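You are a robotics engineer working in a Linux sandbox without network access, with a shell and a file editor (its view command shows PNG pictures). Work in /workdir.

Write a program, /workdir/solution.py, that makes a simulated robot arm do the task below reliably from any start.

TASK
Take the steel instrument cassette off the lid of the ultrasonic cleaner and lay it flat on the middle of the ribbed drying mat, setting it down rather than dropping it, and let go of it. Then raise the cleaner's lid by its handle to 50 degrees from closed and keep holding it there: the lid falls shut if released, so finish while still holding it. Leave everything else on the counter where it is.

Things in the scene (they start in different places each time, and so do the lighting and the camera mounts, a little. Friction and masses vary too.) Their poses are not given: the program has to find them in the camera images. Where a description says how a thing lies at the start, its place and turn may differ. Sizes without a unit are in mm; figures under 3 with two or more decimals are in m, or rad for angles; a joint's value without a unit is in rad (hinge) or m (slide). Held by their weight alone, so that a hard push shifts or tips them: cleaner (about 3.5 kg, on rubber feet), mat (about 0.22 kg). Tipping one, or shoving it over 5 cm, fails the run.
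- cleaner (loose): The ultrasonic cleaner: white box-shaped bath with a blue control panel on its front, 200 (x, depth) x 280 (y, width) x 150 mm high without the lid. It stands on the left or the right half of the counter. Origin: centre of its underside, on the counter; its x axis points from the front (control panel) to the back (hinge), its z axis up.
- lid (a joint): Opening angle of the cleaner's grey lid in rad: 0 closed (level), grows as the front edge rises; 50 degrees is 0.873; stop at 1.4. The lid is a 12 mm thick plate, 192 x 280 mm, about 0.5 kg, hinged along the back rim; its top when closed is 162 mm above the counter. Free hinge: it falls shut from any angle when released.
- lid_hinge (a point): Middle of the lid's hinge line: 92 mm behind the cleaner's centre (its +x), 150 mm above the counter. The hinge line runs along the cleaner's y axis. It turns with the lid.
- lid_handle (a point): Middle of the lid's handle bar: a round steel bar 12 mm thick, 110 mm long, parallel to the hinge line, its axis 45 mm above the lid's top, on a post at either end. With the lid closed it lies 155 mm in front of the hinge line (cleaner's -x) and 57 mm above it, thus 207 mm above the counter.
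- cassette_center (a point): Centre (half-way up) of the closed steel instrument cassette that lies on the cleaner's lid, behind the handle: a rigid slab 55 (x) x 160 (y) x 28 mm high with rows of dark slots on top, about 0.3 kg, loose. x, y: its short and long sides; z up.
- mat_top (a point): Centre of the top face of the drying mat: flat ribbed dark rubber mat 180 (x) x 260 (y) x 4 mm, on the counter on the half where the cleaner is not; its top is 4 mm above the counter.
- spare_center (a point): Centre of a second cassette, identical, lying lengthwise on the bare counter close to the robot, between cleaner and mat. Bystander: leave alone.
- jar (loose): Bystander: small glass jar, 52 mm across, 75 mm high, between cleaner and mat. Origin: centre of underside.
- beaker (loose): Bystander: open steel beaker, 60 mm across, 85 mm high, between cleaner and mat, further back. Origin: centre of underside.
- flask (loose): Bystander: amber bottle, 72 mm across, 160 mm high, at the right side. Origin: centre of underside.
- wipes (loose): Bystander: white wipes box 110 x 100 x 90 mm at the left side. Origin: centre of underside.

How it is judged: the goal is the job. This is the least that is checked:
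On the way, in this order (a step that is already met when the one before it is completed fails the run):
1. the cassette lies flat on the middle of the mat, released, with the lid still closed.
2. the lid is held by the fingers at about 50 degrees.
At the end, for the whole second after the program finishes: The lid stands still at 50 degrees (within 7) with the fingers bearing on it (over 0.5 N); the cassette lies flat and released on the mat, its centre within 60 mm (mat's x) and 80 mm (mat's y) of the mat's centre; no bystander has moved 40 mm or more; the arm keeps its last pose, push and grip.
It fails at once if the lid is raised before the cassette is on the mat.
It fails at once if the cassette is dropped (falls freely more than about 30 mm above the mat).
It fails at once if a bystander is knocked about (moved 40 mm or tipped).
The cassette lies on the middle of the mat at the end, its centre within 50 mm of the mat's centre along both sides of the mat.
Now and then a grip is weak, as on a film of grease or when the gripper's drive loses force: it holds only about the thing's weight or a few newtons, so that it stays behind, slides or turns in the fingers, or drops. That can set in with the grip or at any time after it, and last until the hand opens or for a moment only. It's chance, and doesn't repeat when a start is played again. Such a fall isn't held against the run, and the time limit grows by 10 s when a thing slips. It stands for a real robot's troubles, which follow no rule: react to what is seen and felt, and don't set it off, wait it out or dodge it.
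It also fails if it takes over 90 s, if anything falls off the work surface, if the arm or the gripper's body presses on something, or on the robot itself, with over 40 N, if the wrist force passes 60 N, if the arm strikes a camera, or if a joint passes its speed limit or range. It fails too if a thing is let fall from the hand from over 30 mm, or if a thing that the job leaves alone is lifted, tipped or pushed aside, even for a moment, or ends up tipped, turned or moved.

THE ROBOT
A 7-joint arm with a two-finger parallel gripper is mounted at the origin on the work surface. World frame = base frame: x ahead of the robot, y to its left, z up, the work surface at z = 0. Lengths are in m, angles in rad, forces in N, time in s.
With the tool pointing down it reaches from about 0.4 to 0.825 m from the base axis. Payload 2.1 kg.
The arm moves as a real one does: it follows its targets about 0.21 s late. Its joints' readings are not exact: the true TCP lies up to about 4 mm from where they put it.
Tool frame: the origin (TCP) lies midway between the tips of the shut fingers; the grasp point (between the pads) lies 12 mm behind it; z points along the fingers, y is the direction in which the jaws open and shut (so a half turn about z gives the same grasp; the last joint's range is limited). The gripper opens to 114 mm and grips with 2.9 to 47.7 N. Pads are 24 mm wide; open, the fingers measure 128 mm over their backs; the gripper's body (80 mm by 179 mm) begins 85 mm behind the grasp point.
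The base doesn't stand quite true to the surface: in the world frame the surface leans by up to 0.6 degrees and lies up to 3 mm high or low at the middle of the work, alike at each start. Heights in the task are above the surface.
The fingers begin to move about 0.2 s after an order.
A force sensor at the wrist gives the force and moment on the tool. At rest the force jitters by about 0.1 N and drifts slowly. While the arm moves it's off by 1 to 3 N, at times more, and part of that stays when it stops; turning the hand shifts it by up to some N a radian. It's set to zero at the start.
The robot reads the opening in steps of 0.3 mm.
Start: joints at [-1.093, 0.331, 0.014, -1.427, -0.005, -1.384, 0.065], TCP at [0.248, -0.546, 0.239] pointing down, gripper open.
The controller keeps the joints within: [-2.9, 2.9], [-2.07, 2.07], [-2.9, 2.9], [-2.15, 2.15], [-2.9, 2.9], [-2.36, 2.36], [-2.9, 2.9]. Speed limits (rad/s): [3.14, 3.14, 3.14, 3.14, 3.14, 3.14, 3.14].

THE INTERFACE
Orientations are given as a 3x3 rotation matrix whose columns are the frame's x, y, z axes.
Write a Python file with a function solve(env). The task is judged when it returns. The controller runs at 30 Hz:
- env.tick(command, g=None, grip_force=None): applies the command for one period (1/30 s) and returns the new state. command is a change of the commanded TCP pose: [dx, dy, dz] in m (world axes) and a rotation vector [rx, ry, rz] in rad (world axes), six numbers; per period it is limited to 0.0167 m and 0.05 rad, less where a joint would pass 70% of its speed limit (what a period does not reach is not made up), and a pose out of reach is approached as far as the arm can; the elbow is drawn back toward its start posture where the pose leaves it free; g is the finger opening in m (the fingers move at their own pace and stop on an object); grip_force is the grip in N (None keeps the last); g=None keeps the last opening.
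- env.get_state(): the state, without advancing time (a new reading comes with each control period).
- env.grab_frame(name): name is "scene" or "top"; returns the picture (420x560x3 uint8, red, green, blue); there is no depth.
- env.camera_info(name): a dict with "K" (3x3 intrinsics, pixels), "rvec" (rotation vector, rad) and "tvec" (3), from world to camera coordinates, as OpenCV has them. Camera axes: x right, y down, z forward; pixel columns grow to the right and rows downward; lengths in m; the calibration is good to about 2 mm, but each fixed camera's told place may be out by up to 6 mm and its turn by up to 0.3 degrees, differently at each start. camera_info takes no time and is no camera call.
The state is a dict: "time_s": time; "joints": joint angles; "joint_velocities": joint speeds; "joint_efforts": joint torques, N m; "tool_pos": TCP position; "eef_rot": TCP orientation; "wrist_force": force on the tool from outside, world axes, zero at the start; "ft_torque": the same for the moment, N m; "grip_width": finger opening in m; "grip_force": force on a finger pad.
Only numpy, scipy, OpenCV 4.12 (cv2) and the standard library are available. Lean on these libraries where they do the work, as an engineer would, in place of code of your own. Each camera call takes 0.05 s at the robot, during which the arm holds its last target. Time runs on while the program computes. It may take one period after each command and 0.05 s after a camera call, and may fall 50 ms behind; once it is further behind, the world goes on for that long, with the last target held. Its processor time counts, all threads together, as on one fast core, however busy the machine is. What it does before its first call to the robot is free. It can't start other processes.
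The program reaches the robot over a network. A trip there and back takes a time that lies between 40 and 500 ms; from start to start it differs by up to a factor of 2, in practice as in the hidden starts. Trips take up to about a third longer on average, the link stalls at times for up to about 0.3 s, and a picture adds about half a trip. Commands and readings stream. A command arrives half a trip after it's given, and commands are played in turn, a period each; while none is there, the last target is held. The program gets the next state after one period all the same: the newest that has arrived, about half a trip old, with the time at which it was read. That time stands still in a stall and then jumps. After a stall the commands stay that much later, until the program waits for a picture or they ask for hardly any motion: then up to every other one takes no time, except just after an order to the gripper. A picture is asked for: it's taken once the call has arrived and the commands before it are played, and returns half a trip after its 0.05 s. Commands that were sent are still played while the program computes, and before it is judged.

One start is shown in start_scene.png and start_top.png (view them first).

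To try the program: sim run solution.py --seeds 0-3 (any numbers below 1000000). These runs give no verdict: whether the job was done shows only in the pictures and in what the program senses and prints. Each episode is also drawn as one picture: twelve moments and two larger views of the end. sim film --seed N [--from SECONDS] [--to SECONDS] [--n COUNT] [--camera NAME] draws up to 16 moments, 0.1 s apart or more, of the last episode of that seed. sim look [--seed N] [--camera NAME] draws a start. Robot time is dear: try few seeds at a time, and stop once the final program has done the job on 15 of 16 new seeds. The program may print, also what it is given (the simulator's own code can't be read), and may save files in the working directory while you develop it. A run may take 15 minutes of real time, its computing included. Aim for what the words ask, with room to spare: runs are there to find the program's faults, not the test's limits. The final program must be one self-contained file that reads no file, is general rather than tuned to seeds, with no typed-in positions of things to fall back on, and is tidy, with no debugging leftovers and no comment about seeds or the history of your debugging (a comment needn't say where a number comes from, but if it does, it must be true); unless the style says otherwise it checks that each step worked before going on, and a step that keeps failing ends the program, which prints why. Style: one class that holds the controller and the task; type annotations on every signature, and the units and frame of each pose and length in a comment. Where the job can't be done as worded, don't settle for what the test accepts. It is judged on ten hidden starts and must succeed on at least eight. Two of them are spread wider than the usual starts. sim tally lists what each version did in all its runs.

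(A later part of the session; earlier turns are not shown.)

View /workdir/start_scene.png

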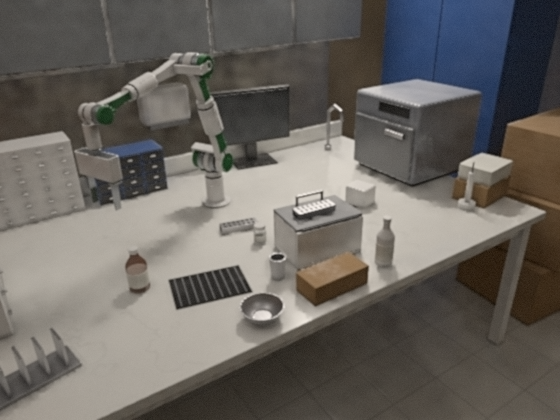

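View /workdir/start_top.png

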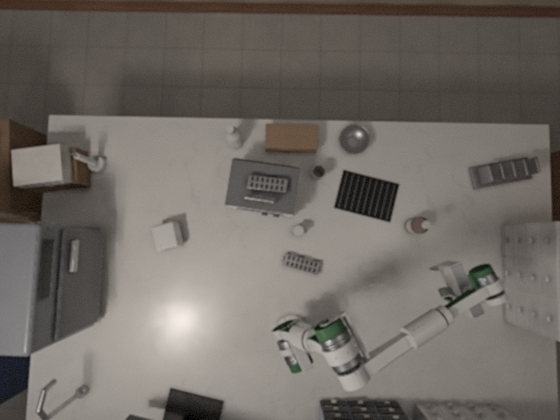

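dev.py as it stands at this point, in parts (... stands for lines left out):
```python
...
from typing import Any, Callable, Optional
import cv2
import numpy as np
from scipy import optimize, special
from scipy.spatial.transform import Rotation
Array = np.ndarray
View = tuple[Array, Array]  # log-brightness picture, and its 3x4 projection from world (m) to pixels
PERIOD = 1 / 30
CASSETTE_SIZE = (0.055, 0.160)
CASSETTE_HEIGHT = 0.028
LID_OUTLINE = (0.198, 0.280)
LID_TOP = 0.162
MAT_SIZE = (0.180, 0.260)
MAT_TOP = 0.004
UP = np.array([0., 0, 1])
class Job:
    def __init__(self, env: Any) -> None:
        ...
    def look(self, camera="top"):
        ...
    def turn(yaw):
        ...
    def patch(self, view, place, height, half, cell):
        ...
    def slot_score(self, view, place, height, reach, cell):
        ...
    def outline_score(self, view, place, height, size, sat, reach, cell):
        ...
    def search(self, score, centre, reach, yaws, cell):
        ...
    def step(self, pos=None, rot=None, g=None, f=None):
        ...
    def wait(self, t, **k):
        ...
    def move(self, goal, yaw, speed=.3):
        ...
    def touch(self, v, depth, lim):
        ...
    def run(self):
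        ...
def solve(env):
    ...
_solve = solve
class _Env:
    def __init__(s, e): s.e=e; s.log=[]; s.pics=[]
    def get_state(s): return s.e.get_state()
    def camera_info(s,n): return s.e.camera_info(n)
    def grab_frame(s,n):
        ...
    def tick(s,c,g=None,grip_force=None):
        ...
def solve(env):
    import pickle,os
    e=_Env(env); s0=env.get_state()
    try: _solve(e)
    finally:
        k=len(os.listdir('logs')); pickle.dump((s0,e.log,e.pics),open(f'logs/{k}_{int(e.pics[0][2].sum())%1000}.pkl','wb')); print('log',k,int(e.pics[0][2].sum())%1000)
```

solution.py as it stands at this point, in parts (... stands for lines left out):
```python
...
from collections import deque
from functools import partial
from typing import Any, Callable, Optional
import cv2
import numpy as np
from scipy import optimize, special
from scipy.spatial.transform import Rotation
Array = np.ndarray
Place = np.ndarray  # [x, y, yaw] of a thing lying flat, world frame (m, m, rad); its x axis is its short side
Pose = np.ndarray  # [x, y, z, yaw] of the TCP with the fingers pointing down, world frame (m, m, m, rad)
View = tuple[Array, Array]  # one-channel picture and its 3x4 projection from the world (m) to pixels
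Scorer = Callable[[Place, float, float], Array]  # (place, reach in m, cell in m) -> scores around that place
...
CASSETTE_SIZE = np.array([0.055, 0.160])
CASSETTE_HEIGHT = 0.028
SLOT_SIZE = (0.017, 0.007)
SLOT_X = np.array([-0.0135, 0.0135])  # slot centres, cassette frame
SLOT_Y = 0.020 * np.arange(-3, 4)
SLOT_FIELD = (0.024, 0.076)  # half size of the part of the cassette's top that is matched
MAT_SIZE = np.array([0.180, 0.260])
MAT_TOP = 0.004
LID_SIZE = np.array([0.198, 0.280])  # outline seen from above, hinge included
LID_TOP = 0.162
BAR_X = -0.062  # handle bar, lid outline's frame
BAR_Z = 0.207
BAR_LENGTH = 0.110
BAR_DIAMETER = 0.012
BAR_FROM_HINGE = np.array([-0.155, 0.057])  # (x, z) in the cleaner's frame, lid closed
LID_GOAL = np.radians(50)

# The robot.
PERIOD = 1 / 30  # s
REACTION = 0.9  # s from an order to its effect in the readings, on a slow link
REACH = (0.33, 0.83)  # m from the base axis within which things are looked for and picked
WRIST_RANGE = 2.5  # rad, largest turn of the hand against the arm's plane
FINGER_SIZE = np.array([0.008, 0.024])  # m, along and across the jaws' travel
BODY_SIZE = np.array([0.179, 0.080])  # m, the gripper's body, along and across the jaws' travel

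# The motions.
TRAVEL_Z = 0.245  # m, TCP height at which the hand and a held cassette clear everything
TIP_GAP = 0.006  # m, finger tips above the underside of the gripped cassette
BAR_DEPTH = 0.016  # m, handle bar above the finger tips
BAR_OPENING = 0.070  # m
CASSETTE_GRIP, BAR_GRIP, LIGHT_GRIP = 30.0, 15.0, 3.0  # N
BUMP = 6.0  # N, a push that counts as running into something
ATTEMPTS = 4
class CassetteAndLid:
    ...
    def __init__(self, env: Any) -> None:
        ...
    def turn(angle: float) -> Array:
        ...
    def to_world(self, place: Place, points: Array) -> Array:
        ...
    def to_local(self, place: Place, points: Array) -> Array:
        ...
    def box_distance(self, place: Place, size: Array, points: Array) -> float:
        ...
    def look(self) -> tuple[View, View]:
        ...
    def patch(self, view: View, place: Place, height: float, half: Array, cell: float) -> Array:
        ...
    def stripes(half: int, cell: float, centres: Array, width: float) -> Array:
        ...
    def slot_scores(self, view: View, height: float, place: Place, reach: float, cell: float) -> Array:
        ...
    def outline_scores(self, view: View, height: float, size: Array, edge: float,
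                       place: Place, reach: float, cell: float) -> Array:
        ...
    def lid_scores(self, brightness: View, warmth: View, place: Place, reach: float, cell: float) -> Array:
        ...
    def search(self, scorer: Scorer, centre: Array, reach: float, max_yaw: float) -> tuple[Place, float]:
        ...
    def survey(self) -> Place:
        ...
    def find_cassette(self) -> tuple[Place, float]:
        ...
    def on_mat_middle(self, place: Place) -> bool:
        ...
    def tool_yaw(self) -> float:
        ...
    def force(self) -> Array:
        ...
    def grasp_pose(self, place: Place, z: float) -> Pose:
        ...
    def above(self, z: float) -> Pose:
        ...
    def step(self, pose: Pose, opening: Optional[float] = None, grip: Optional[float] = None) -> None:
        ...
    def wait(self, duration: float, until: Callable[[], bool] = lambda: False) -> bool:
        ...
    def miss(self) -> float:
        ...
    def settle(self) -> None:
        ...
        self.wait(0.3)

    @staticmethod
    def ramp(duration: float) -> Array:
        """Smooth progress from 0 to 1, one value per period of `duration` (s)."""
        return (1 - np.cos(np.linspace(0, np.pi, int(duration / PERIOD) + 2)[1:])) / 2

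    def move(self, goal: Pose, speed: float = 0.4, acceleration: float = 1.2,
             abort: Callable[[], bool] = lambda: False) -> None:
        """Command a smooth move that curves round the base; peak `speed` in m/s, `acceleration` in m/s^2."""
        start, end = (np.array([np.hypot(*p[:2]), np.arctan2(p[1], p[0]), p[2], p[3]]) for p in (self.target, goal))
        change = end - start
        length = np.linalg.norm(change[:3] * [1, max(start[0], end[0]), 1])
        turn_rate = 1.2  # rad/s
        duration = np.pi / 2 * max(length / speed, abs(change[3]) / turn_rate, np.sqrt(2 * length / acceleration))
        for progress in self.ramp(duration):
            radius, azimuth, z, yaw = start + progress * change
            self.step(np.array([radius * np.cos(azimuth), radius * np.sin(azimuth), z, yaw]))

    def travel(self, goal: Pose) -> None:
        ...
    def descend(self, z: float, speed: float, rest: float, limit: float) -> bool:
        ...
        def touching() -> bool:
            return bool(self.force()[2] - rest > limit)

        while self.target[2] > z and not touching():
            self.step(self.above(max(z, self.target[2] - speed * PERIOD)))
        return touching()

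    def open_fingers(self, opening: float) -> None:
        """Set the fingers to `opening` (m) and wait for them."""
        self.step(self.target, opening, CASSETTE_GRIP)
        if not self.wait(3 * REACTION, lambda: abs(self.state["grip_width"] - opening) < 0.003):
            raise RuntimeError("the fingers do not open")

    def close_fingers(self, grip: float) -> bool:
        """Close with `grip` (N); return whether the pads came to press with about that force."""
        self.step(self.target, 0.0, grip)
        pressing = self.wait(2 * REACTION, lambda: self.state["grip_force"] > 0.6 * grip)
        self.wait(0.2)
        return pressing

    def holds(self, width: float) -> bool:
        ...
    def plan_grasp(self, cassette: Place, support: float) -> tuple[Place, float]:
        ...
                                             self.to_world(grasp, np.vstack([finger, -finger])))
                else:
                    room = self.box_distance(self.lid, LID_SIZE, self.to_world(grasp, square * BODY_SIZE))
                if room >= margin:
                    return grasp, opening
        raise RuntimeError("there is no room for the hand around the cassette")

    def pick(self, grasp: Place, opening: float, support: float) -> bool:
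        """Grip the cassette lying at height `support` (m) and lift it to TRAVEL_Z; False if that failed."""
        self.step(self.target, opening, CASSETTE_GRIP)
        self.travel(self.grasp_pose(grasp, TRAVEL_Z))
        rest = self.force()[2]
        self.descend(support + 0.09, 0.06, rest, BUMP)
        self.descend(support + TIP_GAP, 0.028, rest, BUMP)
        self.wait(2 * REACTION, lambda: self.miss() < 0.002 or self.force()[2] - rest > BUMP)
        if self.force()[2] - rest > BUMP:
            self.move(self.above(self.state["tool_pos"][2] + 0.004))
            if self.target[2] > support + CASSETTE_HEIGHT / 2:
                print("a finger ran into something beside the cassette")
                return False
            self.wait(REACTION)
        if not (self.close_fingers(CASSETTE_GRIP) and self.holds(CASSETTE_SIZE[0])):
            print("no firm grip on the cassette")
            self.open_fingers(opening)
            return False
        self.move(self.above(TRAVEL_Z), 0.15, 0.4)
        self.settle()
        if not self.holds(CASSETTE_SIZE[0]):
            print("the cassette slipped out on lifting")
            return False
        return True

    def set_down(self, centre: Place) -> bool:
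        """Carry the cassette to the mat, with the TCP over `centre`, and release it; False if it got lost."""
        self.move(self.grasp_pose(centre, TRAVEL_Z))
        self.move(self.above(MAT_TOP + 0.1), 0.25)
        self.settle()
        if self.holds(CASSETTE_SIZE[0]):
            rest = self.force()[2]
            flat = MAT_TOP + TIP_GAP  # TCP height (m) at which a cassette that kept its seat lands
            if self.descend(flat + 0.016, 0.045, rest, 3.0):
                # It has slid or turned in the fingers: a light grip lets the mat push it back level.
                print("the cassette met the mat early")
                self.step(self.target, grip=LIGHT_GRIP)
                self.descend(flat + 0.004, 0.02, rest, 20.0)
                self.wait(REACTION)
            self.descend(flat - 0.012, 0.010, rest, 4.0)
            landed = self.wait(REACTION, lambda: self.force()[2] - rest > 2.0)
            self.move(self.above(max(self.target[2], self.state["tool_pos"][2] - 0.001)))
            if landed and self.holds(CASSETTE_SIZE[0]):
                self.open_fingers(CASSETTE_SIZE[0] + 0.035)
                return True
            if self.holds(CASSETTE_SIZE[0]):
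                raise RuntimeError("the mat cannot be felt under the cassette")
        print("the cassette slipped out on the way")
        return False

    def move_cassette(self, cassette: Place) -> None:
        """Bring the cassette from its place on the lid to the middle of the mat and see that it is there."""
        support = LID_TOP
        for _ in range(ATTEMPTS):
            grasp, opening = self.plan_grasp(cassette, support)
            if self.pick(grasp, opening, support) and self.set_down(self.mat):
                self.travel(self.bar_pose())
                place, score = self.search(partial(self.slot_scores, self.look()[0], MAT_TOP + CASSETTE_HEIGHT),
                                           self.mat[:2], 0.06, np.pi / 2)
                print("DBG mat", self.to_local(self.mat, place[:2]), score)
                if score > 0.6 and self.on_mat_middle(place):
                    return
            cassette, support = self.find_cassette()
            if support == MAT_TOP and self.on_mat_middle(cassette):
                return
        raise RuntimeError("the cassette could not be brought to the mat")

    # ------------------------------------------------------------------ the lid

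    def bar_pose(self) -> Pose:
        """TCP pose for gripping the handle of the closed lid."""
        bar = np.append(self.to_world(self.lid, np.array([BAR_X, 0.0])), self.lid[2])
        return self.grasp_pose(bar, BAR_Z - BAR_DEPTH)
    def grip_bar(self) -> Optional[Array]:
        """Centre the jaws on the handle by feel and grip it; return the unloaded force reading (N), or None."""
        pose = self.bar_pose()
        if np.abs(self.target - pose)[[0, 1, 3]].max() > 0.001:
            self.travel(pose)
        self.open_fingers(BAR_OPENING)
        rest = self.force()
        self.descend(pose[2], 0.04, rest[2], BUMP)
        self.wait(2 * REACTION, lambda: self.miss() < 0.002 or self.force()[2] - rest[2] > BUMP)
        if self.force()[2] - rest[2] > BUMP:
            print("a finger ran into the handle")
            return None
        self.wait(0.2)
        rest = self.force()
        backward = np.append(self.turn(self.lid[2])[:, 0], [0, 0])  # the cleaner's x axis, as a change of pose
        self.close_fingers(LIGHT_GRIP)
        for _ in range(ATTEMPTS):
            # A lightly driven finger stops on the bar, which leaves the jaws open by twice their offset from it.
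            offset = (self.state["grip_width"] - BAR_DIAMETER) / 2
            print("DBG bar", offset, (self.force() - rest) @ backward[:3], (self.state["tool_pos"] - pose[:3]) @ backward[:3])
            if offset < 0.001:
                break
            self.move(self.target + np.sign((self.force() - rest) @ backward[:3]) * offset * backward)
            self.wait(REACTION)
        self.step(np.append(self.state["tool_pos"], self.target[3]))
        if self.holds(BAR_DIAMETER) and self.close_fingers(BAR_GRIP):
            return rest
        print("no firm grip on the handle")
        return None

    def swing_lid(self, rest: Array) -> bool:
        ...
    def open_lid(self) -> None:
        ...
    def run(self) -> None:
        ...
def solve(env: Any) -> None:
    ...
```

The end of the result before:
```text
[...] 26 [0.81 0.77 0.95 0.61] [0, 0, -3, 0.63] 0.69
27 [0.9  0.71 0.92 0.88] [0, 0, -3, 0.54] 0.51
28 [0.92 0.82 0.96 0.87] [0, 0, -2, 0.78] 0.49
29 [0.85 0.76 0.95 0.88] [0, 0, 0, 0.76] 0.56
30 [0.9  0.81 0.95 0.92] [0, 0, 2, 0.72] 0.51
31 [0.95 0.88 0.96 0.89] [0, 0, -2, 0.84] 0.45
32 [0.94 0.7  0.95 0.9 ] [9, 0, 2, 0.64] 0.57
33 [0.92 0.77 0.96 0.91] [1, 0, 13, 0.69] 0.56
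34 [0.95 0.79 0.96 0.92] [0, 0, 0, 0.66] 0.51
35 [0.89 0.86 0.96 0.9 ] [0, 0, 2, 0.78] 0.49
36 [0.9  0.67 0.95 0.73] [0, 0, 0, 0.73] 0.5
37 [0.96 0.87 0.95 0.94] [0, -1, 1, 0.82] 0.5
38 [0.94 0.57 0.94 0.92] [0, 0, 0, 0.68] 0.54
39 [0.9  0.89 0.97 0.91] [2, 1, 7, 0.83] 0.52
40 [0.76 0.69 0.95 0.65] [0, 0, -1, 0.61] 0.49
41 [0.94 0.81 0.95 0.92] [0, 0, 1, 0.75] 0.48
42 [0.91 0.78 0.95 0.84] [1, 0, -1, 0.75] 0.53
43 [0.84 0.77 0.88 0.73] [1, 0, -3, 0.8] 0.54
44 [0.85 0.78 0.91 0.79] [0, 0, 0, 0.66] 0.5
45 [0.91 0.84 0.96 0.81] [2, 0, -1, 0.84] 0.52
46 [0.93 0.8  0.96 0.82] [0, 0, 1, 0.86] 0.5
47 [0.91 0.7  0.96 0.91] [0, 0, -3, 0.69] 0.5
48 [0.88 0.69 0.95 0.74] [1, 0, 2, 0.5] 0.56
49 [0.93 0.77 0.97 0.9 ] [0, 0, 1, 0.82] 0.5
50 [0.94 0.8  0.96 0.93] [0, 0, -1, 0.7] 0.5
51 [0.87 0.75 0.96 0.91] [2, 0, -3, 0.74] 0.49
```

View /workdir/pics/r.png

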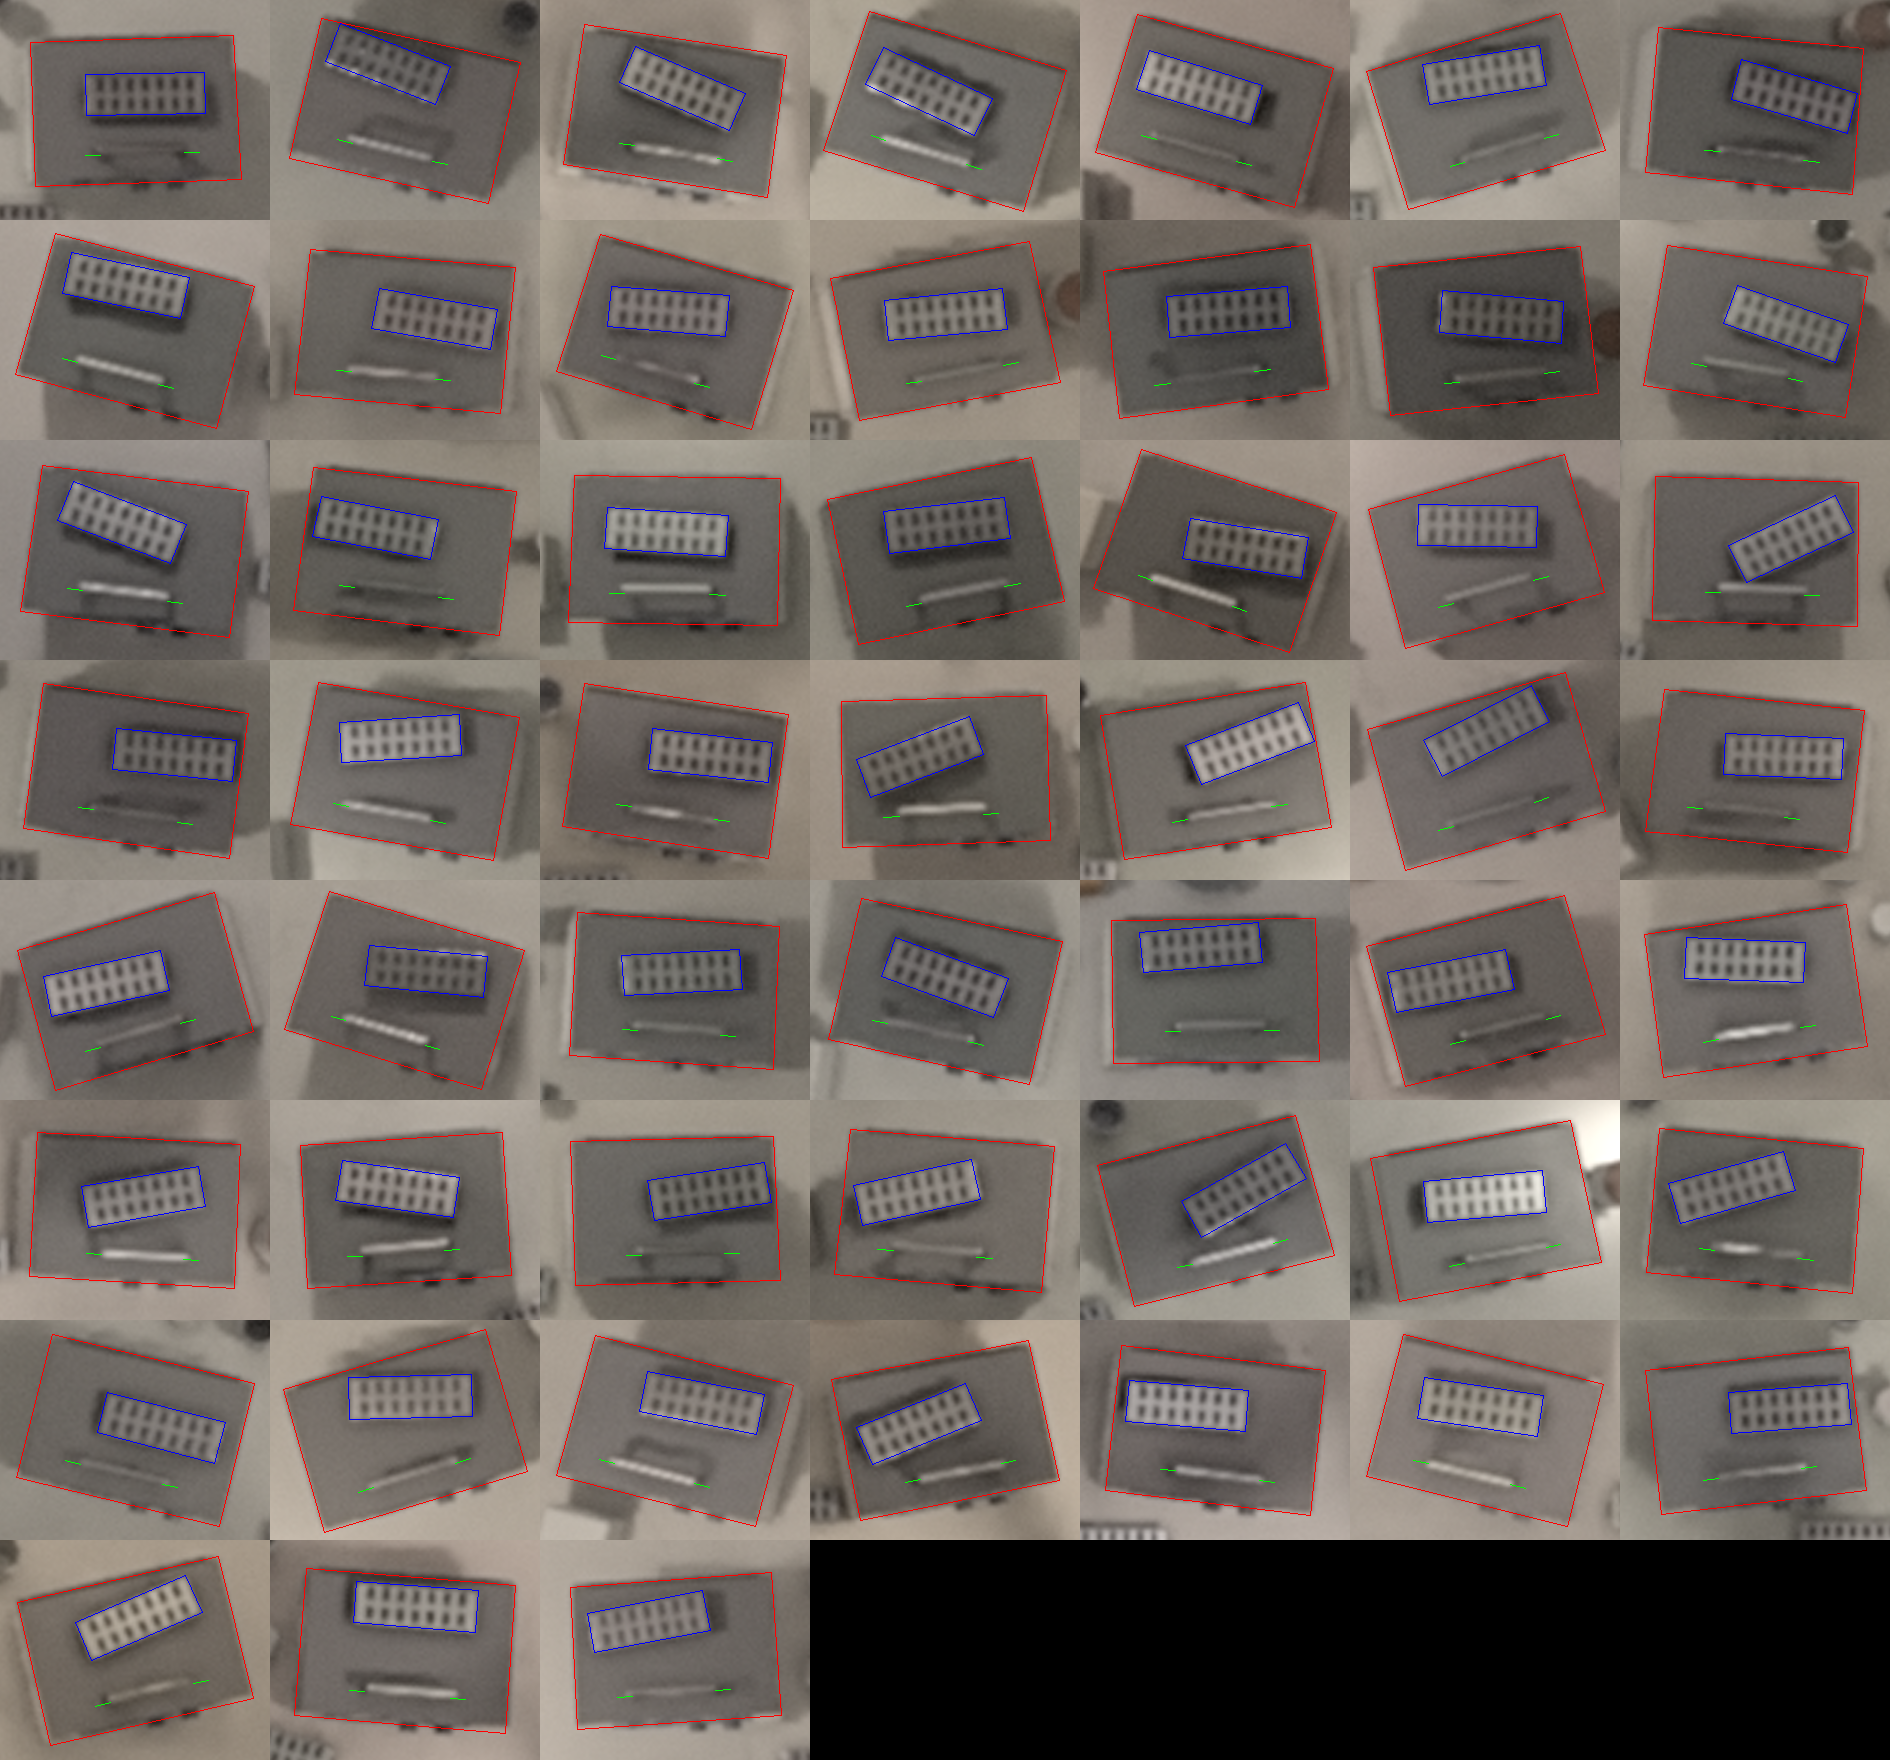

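```bash
cd /workdir; python3 - <<'E'
s=open('wrap.txt').read()
s=s.replace("    try: _solve(e)\n","    try:\n        _solve(e)\n        for _ in range(30): e.tick([0]*6)\n        e.grab_frame('scene'); e.grab_frame('top'); st=e.log[-1][3]; print('end',st['time_s'],st['grip_width'],st['grip_force'],st['wrist_force'].round(1))\n")
open('wrap.txt','w').write(s)
E
cat solution.py wrap.txt > dev.py; time sim run dev.py --seeds 1-4
```

```text
seed 1: ran (36.1 s, 0.26 s of it while the program computed)
  peaks (forces smoothed over 0.04 s; joint_speed as a share of its limit): {'wrist_N': 11.9, 'joint_speed': 0.27}
  printed:
    DBG mat [-0.00726786 -0.0021204 ] 0.7844881415367126
    DBG bar 0.0013139999999999992 5.6956056941185755 0.005943545857582086
    DBG bar 0.0003599999999999992 5.904878558690017 0.006784906635747393
    the lid stands at 49.8 degrees
    done: the cassette is on the mat and the lid is held open
    end 33.9917 0.011448 15.00540554523468 [-5.6  0.4  3.5]
    log 3 217
seed 2: ran (36.68 s, 0.36 s of it while the program computed)
  peaks (forces smoothed over 0.04 s; joint_speed as a share of its limit): {'wrist_N': 19.38, 'joint_speed': 0.28}
  printed:
    DBG mat [0.00464461 0.00024938] 0.8489986062049866
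    DBG bar -0.00011700000000000078 -0.07705192127609578 0.0006679135382051285
    the lid stands at 50.2 degrees
    done: the cassette is on the mat and the lid is held open
    end 34.65 0.011448 15.023669600486755 [-6.5 -4.6  3.4]
    log 2 980
seed 3: ran (33.6 s, 0.21 s of it while the program computed)
  peaks (forces smoothed over 0.04 s; joint_speed as a share of its limit): {'wrist_N': 12.84, 'joint_speed': 0.32}
  printed:
    DBG mat [-0.00108834 -0.00080605] 0.8477614521980286
    DBG bar 0.0013139999999999992 6.179909432033595 0.005342884356431989
    DBG bar 0.0005189999999999995 5.690155023528185 0.006125157401431946
    the lid stands at 50.0 degrees
    done: the cassette is on the mat and the lid is held open
    end 31.7583 0.011448 15.003372430801392 [-4.8  1.1  5.1]
    log 1 271
seed 4: ran (53.54 s, 0.24 s of it while the program computed)
  peaks (forces smoothed over 0.04 s; joint_speed as a share of its limit): {'wrist_N': 17.77, 'joint_speed': 0.28}
  printed:
    the cassette slipped out on lifting
    DBG mat [-0.00758172  0.00177826] 0.8992765545845032
    DBG bar 0.0013139999999999992 5.856068194275106 0.008966612891698996
    DBG bar 4.19999999999995e-05 5.718929729796964 0.010294439609134336
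    the lid stands at 49.5 degrees
    done: the cassette is on the mat and the lid is held open
    end 51.525 0.011448 15.038321614265442 [-6.  -1.8  4.5]
    log 4 122
seed 1 drawn, picture: /workdir/pics/film_57_1.png
seed 2 drawn, picture: /workdir/pics/film_57_2.png
seed 3 drawn, picture: /workdir/pics/film_57_3.png
seed 4 drawn, picture: /workdir/pics/film_57_4.png
4 run

real	1m33.476s
user	0m0.045s
sys	0m0.013s
```

```bash
cd /workdir; python3 plot.py 2_980; cp pics/plot.png pics/plot2.png; python3 plot.py 4_122
```

View /workdir/pics/plot.png

View /workdir/pics/plot2.png

View /workdir/pics/film_57_4.png

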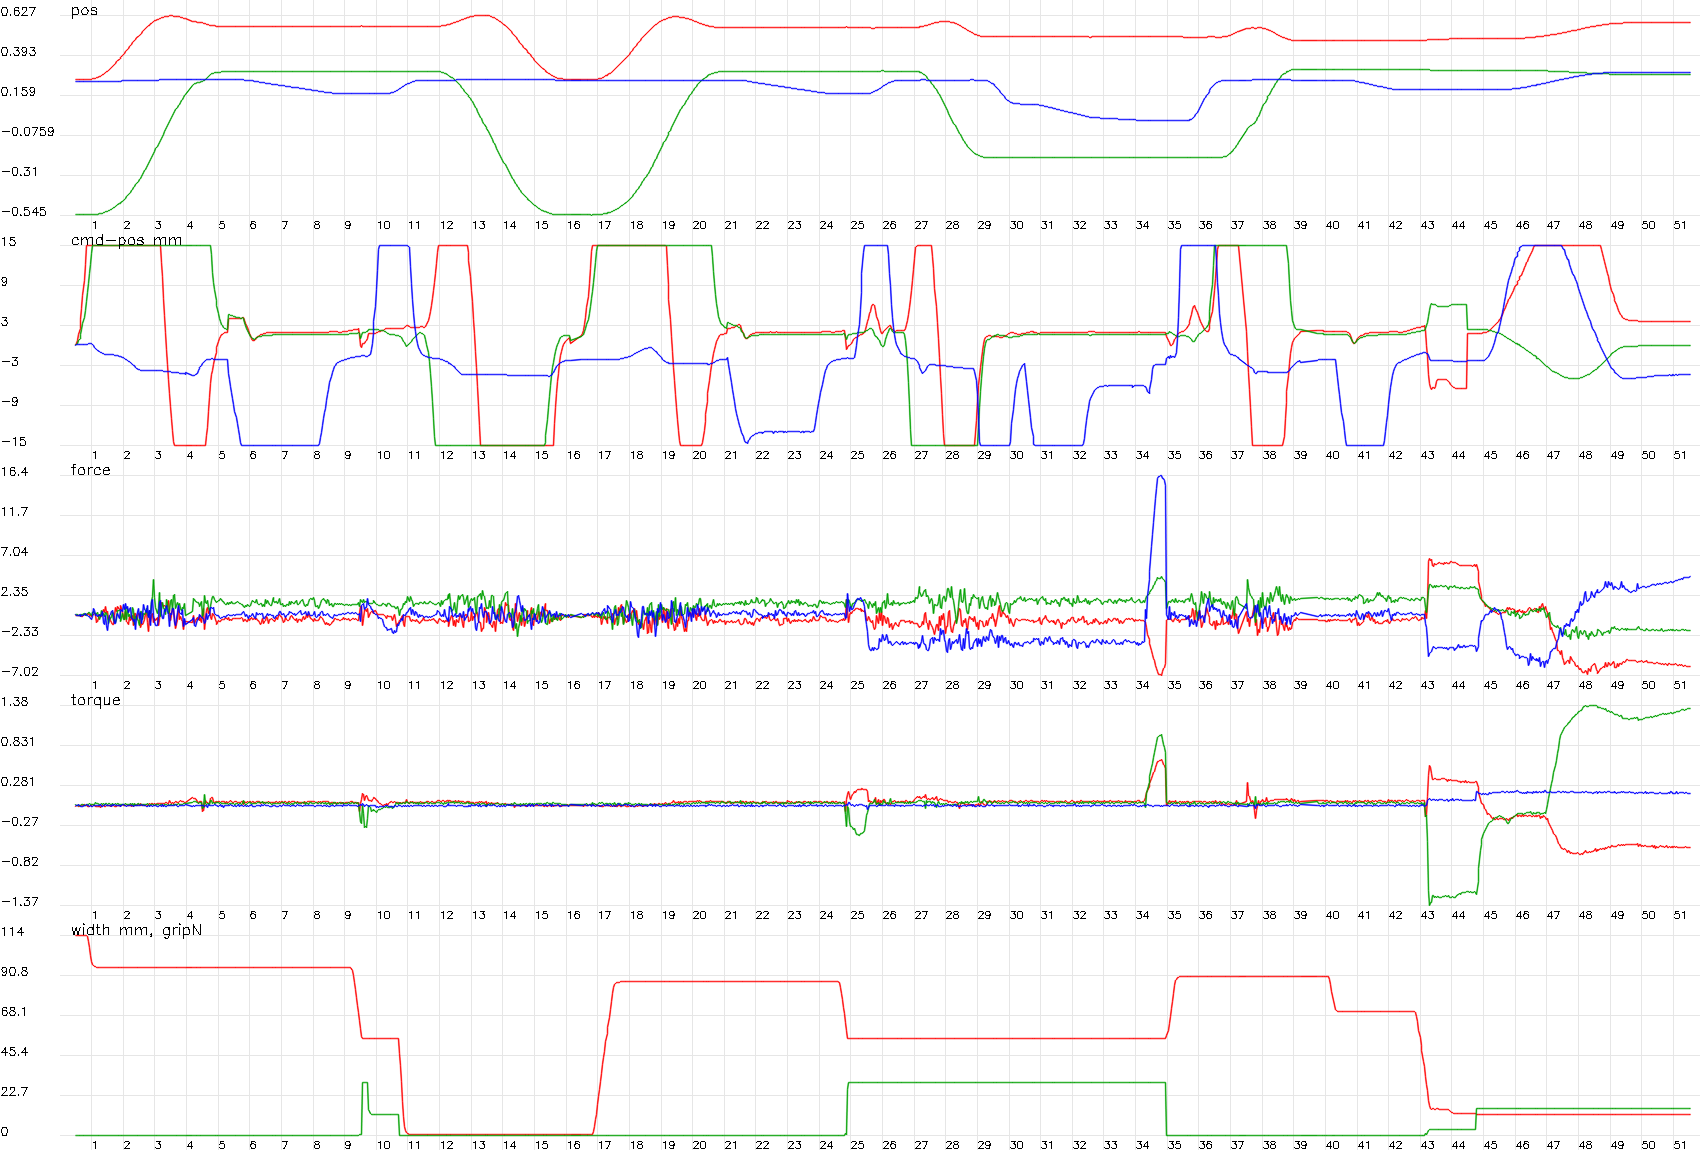

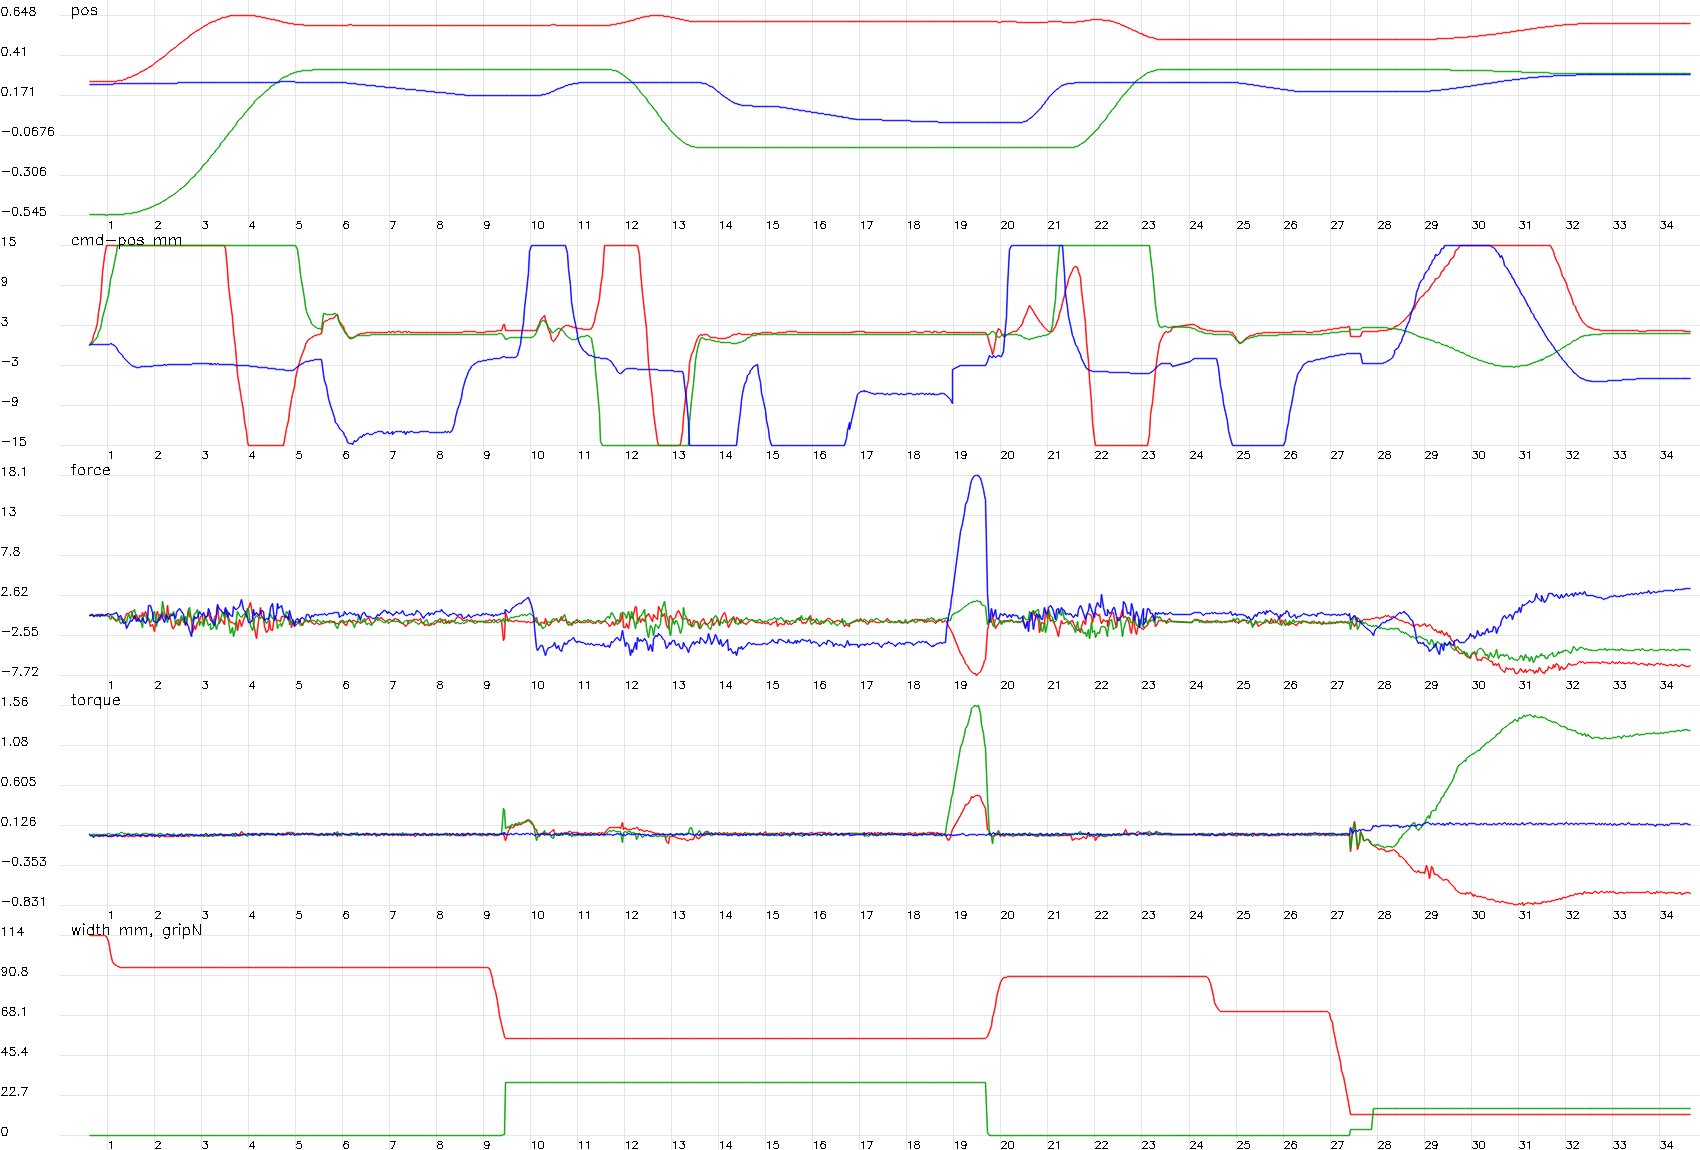

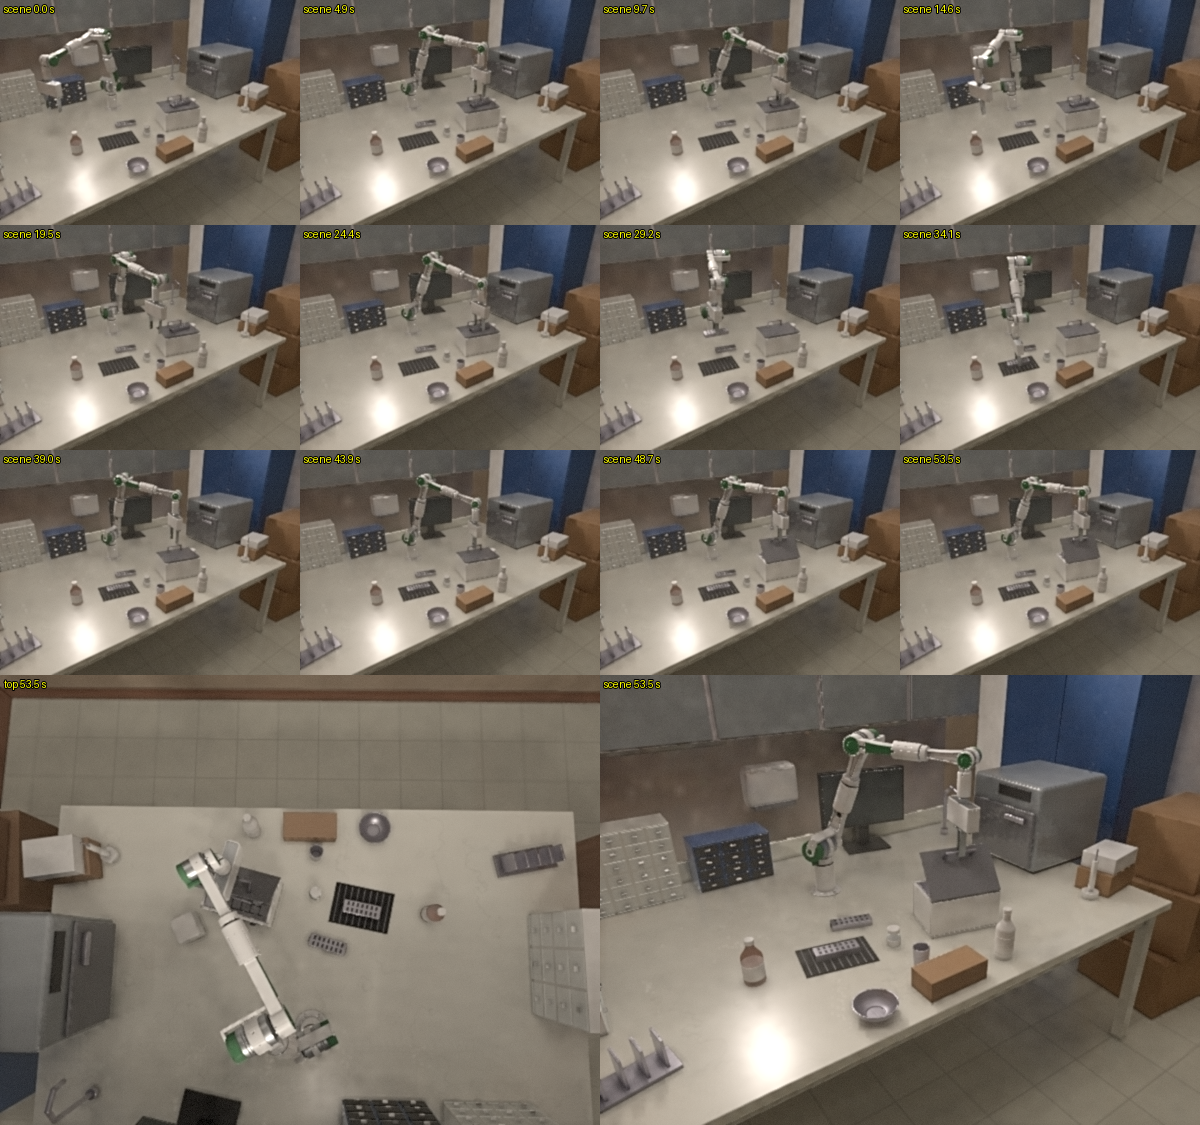

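```bash
cd /workdir; python3 - <<'E'
s=open('solution.py').read()
def R(a,b):
    global s
    assert s.count(a)==1,a
    s=s.replace(a,b)
def B(a,b,new):
    global s
    i=s.index(a);j=s.index(b,i); s=s[:i]+new+s[j:]
R('''FINGER_SIZE =''','''SENSOR_HEIGHT = 0.22  # m, the force sensor above the TCP
FINGER_SIZE =''')
R('''def move(self, goal: Pose, speed: float = 0.4, acceleration: float = 1.2,
             abort: Callable[[], bool] = lambda: False) -> None:''','''def move(self, goal: Pose, speed: float = 0.4, acceleration: float = 1.2) -> None:''')
R('''    def open_fingers(''','''    def reach_down(self, z: float) -> Optional[tuple[float, Array]]:
        """Lower the open fingers slowly to `z` (m); None if they got there.

        If one lands on something, back off and return that height (m) and the finger's side (world xy, unit).
        """
        rest, rest_moment = self.force(), self.state["ft_torque"]
        self.descend(z + 0.045, 0.03, rest[2], BUMP)
        self.descend(z, 0.016, rest[2], BUMP)
        self.wait(2 * REACTION, lambda: self.miss() < 0.002 or self.force()[2] - rest[2] > BUMP)
        if self.force()[2] - rest[2] <= BUMP:
            return None
        up = np.array([0.0, 0.0, 1.0])
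        moment = self.state["ft_torque"] - rest_moment + np.cross(SENSOR_HEIGHT * up, self.state["wrist_force"] - rest)
        jaws = self.state["eef_rot"][:, 1]
        side = np.sign(np.cross(up, moment) @ jaws) * jaws[:2]
        height = float(self.state["tool_pos"][2])
        self.step(self.above(self.target[2] + 0.008))
        self.move(self.above(height + 0.005))
        self.wait(REACTION)
        return height, side

    def open_fingers(''')
R('''        pressing = self.wait(2 * REACTION, lambda: self.state["grip_force"] > 0.6 * grip)
        self.wait(0.2)
        return pressing
''','''        self.wait(2 * REACTION, lambda: self.presses(grip))
        self.wait(0.2)
        return self.presses(grip)

    def presses(self, grip: float) -> bool:
        """Whether the pads press with about `grip` (N)."""
        return bool(self.state["grip_force"] > 0.7 * grip)
''')
B("    def pick(","    def move_cassette(",'''    def pick(self, grasp: Place, opening: float, support: float) -> bool:
        """Grip the cassette lying at height `support` (m) and lift it to TRAVEL_Z; False if that failed."""
        self.step(self.target, opening, CASSETTE_GRIP)
        self.travel(self.grasp_pose(grasp, TRAVEL_Z))
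        if support < LID_TOP:
            self.move(self.above(0.1), 0.2)
            self.settle()
        for _ in range(ATTEMPTS):
            bump = self.reach_down(support + TIP_GAP)
            if bump is not None and bump[0] > support + CASSETTE_HEIGHT / 2:
                # A finger on the cassette has to go further out, one on something taller further in.
                height, side = bump
                shift = 0.008 * side * (1 if height < support + CASSETTE_HEIGHT + 0.01 else -1)  # world xy (m)
                print(f"a finger landed on something {height:.3f} m high: stepping aside")
                self.move(self.target + [*shift, 0.003, 0])
                self.wait(REACTION)
            elif self.close_fingers(CASSETTE_GRIP) and self.holds(CASSETTE_SIZE[0]):
                self.move(self.above(TRAVEL_Z), 0.15, 0.4)
                self.settle()
                if self.holds(CASSETTE_SIZE[0]) and self.presses(CASSETTE_GRIP):
                    return True
                print("the grip on the cassette gave way on lifting")
                self.set_down(support, opening)
                return False
            else:
                print("no firm grip on the cassette")
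                self.open_fingers(opening)
        return False

    def set_down(self, support: float, opening: float) -> bool:
        """Lower the cassette onto height `support` (m) by feel and open to `opening` (m); False if it is lost."""
        def lost() -> bool:
            return not self.holds(CASSETTE_SIZE[0])

        if lost():
            return False
        flat = support + TIP_GAP  # TCP height (m) at which a cassette that kept its seat lands
        rest = self.force()[2]
        if self.descend(flat + 0.025, 0.04, rest, 3.0) or self.descend(flat + 0.008, 0.015, rest, 3.0):
            # It has slid or turned in the fingers: a light grip lets it be pushed back level.
            print("the cassette touched down early")
            self.step(self.target, grip=LIGHT_GRIP)
            self.wait(REACTION / 2)
            if not lost():
                self.descend(flat + 0.004, 0.02, rest, 20.0)
        if lost():
            return False
        self.descend(flat - 0.012, 0.006, rest, 3.0)
        landed = self.wait(REACTION, lambda: self.force()[2] - rest > 1.5)
        self.move(self.above(max(self.target[2], self.state["tool_pos"][2] - 0.001)))
        if lost():
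            return False
        if not landed:
            raise RuntimeError("nothing can be felt under the cassette")
        self.open_fingers(opening)
        return True

    def carry_to_mat(self) -> bool:
        """Carry the lifted cassette to the middle of the mat and release it there; False if it got lost."""
        self.move(self.grasp_pose(self.mat, TRAVEL_Z))
        self.move(self.above(MAT_TOP + 0.1), 0.25)
        self.settle()
        if self.set_down(MAT_TOP, CASSETTE_SIZE[0] + 0.035):
            return True
        print("the cassette slipped out on the way")
        return False

''')
R("self.set_down(self.mat)","self.carry_to_mat()")
B("        rest = self.force()\n        self.descend(pose[2]","        self.wait(0.2)\n        rest = self.force()",'''        if self.reach_down(pose[2]) is not None:
            print("a finger landed on the handle")
            return None
''')
B("        backward = np.append","        if self.holds(BAR_DIAMETER) and self.close","""        backward = np.append(self.turn(self.lid[2])[:, 0], 0)  # the cleaner's x axis
        self.close_fingers(LIGHT_GRIP)
        for _ in range(ATTEMPTS):
            # The first finger stops on the bar, which leaves the jaws open by twice their offset from it.
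            offset = (self.state["grip_width"] - BAR_DIAMETER) / 2
            towards_bar = np.sign((self.force() - rest) @ backward) * backward
            print("DBG bar", offset, (self.force() - rest) @ backward[:3], (self.state["tool_pos"] - pose[:3]) @ backward[:3])
            self.move(np.append(self.state["tool_pos"] + max(offset, 0) * towards_bar, self.target[3]))
            if offset < 0.001:
                break
            self.wait(REACTION)
""")
open('solution.py','w').write(s)
E
cat > inject.txt <<'E'

# --- fault injection for development only
_C=CassetteAndLid
import os
def _claim():
    for m in MODES:
        try: os.mkdir('claims/'+m); return m
        except FileExistsError: pass
class CassetteAndLid(_C):
    def __init__(s,e):
        s.mode=_claim(); print('MODE',s.mode); s.n=None; s.used=False; super().__init__(e)
    def survey(s):
        c=super().survey()
        if s.mode.startswith('off'):
            d=float(s.mode[3:])/1000; c[0]+=d; s.lid[0]+=d
        if s.mode.startswith('tilt'):
            c[:2]=s.to_world(c,np.array([0,float(s.mode[4:])/1000]))
        return c
    def carry_to_mat(s):
        if not s.used and s.mode[:4] in('drop','tilt'): s.n=0; s.used=True
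        return super().carry_to_mat()
    def swing_lid(s,r):
        if not s.used and s.mode.startswith('lid'): s.n=0; s.used=True
        return super().swing_lid(r)
    def step(s,pose,opening=None,grip=None):
        if s.n is not None:
            s.n+=1
            if s.mode.startswith('tilt'):
                if s.n==50: grip=2.9
                if s.n==80: grip=30.
            else:
                k=int(s.mode.lstrip('droplid'))
                if s.n==k: opening=.065
                if s.n==k+18: opening=0.
        super().step(pose,opening,grip)
E
inj(){ rm -rf claims; mkdir claims; (cat solution.py; echo "MODES='$1'.split()"; cat inject.txt wrap.txt) > dev_inject.py; sim run dev_inject.py --seeds $2; }; declare -f inj > inj.sh
inj "drop18 off-20 tilt25 lid30" 5-8
```

```text
seed 5: ran (49.69 s, 0.26 s of it while the program computed)
  peaks (forces smoothed over 0.04 s; joint_speed as a share of its limit): {'wrist_N': 13.94, 'joint_speed': 0.5}
  printed:
    MODE lid30
    DBG mat [-0.00323083 -0.00197382] 0.8659029603004456
    DBG bar 0.0005189999999999995 5.836502018827514 0.006345043867889352
    the handle slipped out
    DBG bar 0.0024269999999999986 5.823392002123532 0.004490633791950354
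    DBG bar -0.00011700000000000078 4.4078880539481675 0.006770727581664302
    the lid stands at 48.1 degrees
    done: the cassette is on the mat and the lid is held open
    end 47.6917 0.011448 15.00201478600502 [-1.5  7.1  1.9]
    log 7 365
seed 6: stopped at 20.54 s: the arm or the gripper's body pressed on something with over 40 N (gripper body/arm wrist3 on cassette_c0) (20.54 s, 0.28 s of it while the program computed)
  peaks (forces smoothed over 0.04 s; joint_speed as a share of its limit): {'wrist_N': 55.97, 'joint_speed': 0.55}
  printed:
    MODE tilt25
    the cassette touched down early
    log 6 970
seed 7: ran (21.53 s, 0.42 s of it while the program computed)
  peaks (forces smoothed over 0.04 s; joint_speed as a share of its limit): {'wrist_N': 4.47, 'joint_speed': 0.32}
  printed:
    MODE drop18
    the cassette slipped out on the way
    stopped: the cassette is nowhere to be seen lying flat
    end 19.75 0.000318 0.0 [-0.2 -0.  -0.2]
    log 5 589
seed 8: ran (67.68 s, 0.24 s of it while the program computed)
  peaks (forces smoothed over 0.04 s; joint_speed as a share of its limit): {'wrist_N': 16.33, 'joint_speed': 0.27}
  printed:
    MODE off-20
    a finger landed on something 0.181 m high: stepping aside
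    a finger landed on something 0.180 m high: stepping aside
    a finger landed on something 0.179 m high: stepping aside
    a finger landed on something 0.177 m high: stepping aside
    DBG mat [-8.42534001e-05  1.25814665e-03] 0.8295877575874329
    DBG bar 0.011807999999999997 -5.694032353495092 -0.003662899003770376
    DBG bar -0.0002760000000000002 -2.613029795971536 -0.015299672803614073
    the lid stands at 50.7 degrees
    done: the cassette is on the mat and the lid is held open
    end 65.7333 0.010811999999999999 14.96163820847869 [-3.1 -5.4  2.6]
    log 8 334
seed 5 drawn, picture: /workdir/pics/film_61_5.png
seed 6 drawn, picture: /workdir/pics/film_61_6.png
seed 7 drawn, picture: /workdir/pics/film_61_7.png
seed 8 drawn, picture: /workdir/pics/film_61_8.png
4 run
```

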